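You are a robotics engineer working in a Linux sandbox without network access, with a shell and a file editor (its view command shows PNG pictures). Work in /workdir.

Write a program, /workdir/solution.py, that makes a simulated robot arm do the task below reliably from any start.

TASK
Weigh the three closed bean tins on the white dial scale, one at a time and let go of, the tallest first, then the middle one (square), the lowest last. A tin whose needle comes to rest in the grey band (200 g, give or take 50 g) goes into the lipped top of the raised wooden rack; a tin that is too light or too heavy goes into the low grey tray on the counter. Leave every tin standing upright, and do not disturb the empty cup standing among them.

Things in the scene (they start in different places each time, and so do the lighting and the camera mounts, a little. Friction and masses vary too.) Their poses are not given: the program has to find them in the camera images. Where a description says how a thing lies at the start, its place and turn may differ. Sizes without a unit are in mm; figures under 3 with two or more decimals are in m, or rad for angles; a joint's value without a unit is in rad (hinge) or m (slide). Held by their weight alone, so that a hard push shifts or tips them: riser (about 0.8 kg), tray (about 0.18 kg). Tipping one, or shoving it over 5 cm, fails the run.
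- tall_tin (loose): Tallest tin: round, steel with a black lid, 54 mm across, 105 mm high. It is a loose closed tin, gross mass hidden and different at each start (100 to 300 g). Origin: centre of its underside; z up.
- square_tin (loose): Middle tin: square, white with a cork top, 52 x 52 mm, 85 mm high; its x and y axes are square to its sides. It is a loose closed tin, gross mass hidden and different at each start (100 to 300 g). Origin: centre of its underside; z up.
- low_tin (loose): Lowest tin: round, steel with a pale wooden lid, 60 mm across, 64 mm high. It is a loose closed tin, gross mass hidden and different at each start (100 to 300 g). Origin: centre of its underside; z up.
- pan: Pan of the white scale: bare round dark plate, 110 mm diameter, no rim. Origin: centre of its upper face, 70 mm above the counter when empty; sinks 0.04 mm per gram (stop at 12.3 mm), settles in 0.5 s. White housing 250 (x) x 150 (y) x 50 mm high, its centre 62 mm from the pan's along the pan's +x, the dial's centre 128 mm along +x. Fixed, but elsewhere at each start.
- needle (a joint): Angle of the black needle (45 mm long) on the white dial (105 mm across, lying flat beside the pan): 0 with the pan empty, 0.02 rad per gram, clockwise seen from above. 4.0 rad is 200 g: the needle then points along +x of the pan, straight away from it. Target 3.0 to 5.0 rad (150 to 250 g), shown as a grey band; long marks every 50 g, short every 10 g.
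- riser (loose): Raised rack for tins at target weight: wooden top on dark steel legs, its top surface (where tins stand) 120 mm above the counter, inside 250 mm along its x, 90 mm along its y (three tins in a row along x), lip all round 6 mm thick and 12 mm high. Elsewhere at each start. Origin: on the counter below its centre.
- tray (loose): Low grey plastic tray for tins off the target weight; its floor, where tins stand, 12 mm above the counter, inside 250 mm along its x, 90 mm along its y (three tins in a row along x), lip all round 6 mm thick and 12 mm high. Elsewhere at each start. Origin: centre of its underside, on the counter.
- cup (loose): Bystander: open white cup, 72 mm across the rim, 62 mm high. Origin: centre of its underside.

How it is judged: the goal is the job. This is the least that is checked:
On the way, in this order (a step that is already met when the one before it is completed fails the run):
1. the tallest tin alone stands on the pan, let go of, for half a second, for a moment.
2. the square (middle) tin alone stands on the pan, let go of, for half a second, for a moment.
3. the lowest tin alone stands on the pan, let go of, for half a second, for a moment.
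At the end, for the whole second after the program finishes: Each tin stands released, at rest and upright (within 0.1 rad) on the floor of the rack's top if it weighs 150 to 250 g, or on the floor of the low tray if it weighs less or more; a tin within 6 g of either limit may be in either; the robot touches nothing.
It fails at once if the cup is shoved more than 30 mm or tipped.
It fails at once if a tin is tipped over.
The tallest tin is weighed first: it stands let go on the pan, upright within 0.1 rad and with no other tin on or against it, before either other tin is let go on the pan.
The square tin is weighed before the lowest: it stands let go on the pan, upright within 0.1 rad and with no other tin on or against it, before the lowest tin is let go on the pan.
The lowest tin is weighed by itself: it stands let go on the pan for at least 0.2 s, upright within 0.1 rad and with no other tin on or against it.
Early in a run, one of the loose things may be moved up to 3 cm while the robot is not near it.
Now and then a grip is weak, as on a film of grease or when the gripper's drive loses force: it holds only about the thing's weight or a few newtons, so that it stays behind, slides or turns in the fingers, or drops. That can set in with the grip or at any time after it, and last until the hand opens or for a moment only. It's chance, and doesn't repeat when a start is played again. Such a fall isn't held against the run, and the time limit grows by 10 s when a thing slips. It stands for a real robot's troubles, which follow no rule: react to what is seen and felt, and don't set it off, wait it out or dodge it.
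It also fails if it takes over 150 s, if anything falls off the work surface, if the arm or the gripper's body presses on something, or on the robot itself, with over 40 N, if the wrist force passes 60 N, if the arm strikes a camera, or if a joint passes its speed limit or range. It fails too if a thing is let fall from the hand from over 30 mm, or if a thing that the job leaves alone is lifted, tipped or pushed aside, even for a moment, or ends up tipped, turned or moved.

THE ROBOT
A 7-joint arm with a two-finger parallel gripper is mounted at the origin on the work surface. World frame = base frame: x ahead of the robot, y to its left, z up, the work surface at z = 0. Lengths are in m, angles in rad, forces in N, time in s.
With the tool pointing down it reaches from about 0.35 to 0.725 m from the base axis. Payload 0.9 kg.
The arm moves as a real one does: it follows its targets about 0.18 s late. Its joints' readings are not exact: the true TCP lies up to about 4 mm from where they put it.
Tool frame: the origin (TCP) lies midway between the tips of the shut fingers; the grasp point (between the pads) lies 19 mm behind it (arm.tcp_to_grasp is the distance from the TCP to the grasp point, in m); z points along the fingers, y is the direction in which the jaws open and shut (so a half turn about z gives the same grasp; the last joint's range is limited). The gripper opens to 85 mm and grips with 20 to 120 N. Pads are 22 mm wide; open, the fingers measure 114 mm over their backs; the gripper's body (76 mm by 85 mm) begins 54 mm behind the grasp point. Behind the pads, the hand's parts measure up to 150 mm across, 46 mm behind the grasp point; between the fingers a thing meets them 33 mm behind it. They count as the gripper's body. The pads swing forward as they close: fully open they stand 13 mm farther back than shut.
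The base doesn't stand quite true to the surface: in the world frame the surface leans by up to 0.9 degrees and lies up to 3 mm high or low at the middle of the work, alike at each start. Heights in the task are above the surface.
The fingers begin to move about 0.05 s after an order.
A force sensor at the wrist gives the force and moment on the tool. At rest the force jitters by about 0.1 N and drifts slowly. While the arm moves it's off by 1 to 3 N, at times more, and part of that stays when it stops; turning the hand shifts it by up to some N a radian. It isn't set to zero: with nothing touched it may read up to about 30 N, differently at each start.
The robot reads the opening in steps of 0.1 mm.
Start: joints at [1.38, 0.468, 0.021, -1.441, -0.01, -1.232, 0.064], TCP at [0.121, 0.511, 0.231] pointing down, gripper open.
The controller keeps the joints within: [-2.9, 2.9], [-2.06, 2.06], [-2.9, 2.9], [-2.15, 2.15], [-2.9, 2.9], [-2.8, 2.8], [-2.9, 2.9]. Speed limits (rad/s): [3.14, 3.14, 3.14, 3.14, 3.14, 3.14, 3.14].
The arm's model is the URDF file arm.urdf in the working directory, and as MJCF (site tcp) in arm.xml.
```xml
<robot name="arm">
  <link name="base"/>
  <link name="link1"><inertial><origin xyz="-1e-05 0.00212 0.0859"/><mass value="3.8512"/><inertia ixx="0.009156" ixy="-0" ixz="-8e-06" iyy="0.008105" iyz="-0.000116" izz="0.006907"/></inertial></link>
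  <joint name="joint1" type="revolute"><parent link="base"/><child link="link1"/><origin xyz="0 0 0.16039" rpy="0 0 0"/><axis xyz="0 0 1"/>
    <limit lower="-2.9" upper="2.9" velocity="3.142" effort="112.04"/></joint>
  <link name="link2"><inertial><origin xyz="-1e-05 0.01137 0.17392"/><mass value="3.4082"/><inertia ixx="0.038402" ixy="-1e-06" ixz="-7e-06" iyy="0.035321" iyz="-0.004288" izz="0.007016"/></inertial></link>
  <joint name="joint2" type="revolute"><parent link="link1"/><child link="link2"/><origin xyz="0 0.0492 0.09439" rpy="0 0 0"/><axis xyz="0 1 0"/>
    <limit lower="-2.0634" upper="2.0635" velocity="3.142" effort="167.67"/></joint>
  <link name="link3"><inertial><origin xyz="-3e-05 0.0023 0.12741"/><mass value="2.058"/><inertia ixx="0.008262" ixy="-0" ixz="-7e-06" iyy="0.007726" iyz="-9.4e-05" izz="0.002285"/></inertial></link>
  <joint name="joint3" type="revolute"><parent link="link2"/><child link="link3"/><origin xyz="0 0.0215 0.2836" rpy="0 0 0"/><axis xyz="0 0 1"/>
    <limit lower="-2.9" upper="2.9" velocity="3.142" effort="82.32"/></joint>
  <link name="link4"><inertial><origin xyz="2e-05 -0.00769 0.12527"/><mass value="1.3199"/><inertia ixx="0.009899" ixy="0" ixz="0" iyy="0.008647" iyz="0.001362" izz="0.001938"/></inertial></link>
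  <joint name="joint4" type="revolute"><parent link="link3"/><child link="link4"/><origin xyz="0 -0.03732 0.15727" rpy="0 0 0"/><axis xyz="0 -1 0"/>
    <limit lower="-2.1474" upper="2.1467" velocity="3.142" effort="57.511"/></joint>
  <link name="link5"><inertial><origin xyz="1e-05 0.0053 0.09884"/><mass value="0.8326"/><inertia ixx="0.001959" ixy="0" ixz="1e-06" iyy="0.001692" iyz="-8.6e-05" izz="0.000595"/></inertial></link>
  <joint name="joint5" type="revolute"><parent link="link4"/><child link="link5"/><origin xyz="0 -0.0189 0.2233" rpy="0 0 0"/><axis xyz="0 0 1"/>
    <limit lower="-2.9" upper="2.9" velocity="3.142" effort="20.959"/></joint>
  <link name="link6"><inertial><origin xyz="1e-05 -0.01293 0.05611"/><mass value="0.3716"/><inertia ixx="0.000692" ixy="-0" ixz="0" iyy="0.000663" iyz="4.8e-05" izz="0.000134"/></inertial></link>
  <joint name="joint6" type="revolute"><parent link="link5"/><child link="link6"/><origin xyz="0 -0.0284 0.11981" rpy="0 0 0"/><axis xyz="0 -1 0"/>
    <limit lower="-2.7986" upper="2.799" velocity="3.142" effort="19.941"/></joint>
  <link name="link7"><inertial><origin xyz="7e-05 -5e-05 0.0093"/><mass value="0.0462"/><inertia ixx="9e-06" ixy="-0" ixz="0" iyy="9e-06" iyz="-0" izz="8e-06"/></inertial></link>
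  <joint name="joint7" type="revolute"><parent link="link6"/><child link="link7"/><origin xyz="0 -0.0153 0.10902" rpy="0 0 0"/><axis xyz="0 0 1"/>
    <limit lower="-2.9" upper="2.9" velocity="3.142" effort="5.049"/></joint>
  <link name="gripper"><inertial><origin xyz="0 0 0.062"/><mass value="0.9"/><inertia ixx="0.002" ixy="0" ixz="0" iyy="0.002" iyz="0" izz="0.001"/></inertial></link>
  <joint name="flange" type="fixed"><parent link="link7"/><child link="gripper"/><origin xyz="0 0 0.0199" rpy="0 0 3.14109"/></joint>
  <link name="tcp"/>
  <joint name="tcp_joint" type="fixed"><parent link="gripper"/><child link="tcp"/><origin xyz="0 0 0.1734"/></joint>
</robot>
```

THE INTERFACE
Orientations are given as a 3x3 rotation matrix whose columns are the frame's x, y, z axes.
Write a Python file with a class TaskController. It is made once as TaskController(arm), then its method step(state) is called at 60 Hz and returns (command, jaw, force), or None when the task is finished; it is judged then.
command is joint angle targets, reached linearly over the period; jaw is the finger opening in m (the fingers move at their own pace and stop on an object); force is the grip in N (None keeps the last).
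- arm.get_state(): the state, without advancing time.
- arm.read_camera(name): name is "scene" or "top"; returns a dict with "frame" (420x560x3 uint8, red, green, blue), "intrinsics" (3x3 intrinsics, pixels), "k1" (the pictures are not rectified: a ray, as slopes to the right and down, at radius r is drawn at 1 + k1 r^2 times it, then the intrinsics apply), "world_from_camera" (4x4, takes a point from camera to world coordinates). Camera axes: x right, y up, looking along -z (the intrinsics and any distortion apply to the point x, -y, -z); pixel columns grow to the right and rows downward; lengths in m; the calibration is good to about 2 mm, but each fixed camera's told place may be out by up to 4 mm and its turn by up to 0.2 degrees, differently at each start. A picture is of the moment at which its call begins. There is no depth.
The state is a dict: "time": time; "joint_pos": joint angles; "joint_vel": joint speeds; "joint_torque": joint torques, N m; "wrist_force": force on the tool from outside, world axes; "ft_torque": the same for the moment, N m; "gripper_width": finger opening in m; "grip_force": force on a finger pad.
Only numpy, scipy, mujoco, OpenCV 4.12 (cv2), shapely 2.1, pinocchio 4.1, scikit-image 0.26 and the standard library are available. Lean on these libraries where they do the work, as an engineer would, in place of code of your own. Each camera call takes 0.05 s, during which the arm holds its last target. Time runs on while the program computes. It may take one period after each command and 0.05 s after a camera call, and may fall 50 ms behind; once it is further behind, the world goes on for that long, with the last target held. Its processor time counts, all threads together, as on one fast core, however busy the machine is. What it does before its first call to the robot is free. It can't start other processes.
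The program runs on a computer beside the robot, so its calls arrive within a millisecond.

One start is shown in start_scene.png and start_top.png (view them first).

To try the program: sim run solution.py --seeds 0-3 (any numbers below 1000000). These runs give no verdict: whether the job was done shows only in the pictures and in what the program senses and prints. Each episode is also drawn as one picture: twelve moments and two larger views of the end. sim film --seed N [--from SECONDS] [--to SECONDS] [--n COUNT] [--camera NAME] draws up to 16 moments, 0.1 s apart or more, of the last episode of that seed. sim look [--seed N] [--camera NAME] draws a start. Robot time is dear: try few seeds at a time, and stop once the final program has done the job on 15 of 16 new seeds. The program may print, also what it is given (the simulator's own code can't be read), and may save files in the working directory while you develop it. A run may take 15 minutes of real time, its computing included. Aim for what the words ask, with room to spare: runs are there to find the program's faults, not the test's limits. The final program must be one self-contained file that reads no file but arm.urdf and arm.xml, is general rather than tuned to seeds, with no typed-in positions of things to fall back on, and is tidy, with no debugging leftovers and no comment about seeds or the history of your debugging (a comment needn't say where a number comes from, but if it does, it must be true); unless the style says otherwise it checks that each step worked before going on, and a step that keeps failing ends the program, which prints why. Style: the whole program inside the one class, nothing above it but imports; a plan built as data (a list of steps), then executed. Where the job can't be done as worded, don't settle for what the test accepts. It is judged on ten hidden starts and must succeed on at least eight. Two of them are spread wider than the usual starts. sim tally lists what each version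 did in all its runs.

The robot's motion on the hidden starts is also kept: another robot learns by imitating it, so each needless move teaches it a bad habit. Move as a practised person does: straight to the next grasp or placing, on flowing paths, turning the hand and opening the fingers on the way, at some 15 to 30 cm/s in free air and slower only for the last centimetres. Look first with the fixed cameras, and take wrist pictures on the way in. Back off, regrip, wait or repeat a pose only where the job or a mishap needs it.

View /workdir/start_scene.png

View /workdir/start_top.png

```bash
cd /workdir; ls -la; cat arm.xml; sim --help; nproc; python -V
```

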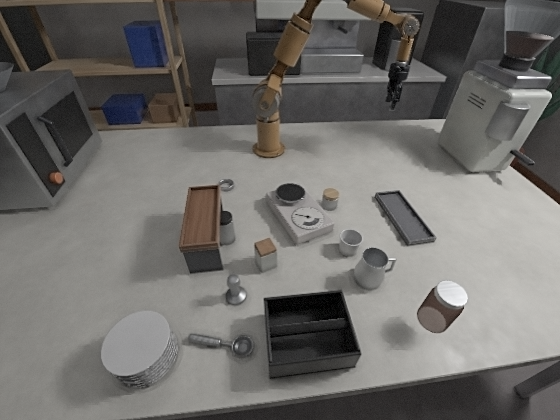

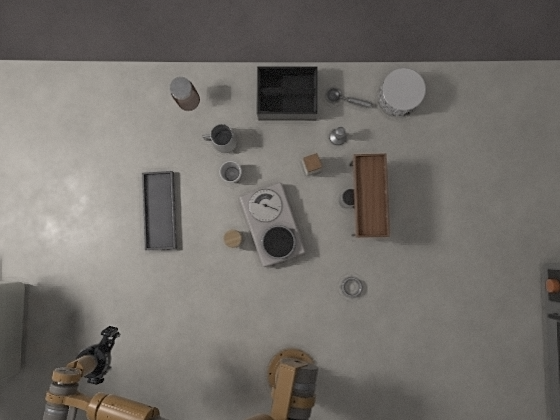

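```text
total 616
drwxr-xr-x  3 agent agent   4096 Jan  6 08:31 .
drwxr-xr-x 23 root  root    4096 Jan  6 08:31 ..
-rw-r--r--  1 agent agent   3454 Jan  1  1970 arm.urdf
-rw-r--r--  1 agent agent   2388 Jan  1  1970 arm.xml
drwxr-xr-x  2 agent agent   4096 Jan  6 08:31 pics
-rw-r--r--  1 agent agent 311316 Jan  1  1970 start_scene.png
-rw-r--r--  1 agent agent 293135 Jan  1  1970 start_top.png
<mujoco model="arm">
  <compiler angle="radian" eulerseq="XYZ"/>
  <worldbody>
    <body name="link1" pos="0 0 0.16039" euler="0 0 0">
      <joint name="joint1" axis="0 0 1" range="-2.9 2.9" armature="2.5"/>
      <inertial pos="-1e-05 0.00212 0.0859" mass="3.8512" fullinertia="0.009156 0.008105 0.006907 -0 -8e-06 -0.000116"/>
      <body name="link2" pos="0 0.0492 0.09439" euler="0 0 0">
        <joint name="joint2" axis="0 1 0" range="-2.0634 2.0635" armature="4.19"/>
        <inertial pos="-1e-05 0.01137 0.17392" mass="3.4082" fullinertia="0.038402 0.035321 0.007016 -1e-06 -7e-06 -0.004288"/>
        <body name="link3" pos="0 0.0215 0.2836" euler="0 0 0">
          <joint name="joint3" axis="0 0 1" range="-2.9 2.9" armature="1.5"/>
          <inertial pos="-3e-05 0.0023 0.12741" mass="2.058" fullinertia="0.008262 0.007726 0.002285 -0 -7e-06 -9.4e-05"/>
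          <body name="link4" pos="0 -0.03732 0.15727" euler="0 0 0">
            <joint name="joint4" axis="0 -1 0" range="-2.1474 2.1467" armature="0.87"/>
            <inertial pos="2e-05 -0.00769 0.12527" mass="1.3199" fullinertia="0.009899 0.008647 0.001938 0 0 0.001362"/>
            <body name="link5" pos="0 -0.0189 0.2233" euler="0 0 0">
              <joint name="joint5" axis="0 0 1" range="-2.9 2.9" armature="0.167"/>
              <inertial pos="1e-05 0.0053 0.09884" mass="0.8326" fullinertia="0.001959 0.001692 0.000595 0 1e-06 -8.6e-05"/>
              <body name="link6" pos="0 -0.0284 0.11981" euler="0 0 0">
                <joint name="joint6" axis="0 -1 0" range="-2.7986 2.799" armature="0.165"/>
                <inertial pos="1e-05 -0.01293 0.05611" mass="0.3716" fullinertia="0.000692 0.000663 0.000134 -0 0 4.8e-05"/>
                <body name="link7" pos="0 -0.0153 0.10902" euler="0 0 0">
                  <joint name="joint7" axis="0 0 1" range="-2.9 2.9" armature="0.00859"/>
                  <inertial pos="7e-05 -5e-05 0.0093" mass="0.0462" fullinertia="9e-06 9e-06 8e-06 -0 0 -0"/>
                  <body name="gripper" pos="0 0 0.0199" euler="0 0 3.14109">
                    <inertial pos="0 0 0.062" mass="0.9" diaginertia="0.002 0.002 0.001"/>
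                    <site name="tcp" pos="0 0 0.1734"/>
                  </body>
                </body>
              </body>
            </body>
          </body>
        </body>
      </body>
    </body>
  </worldbody>
</mujoco>usage: sim [-h] {run,look,film,tally} ...

positional arguments:
  {run,look,film,tally}

options:
  -h, --help            show this help message and exit
4
Python 3.13.15
```

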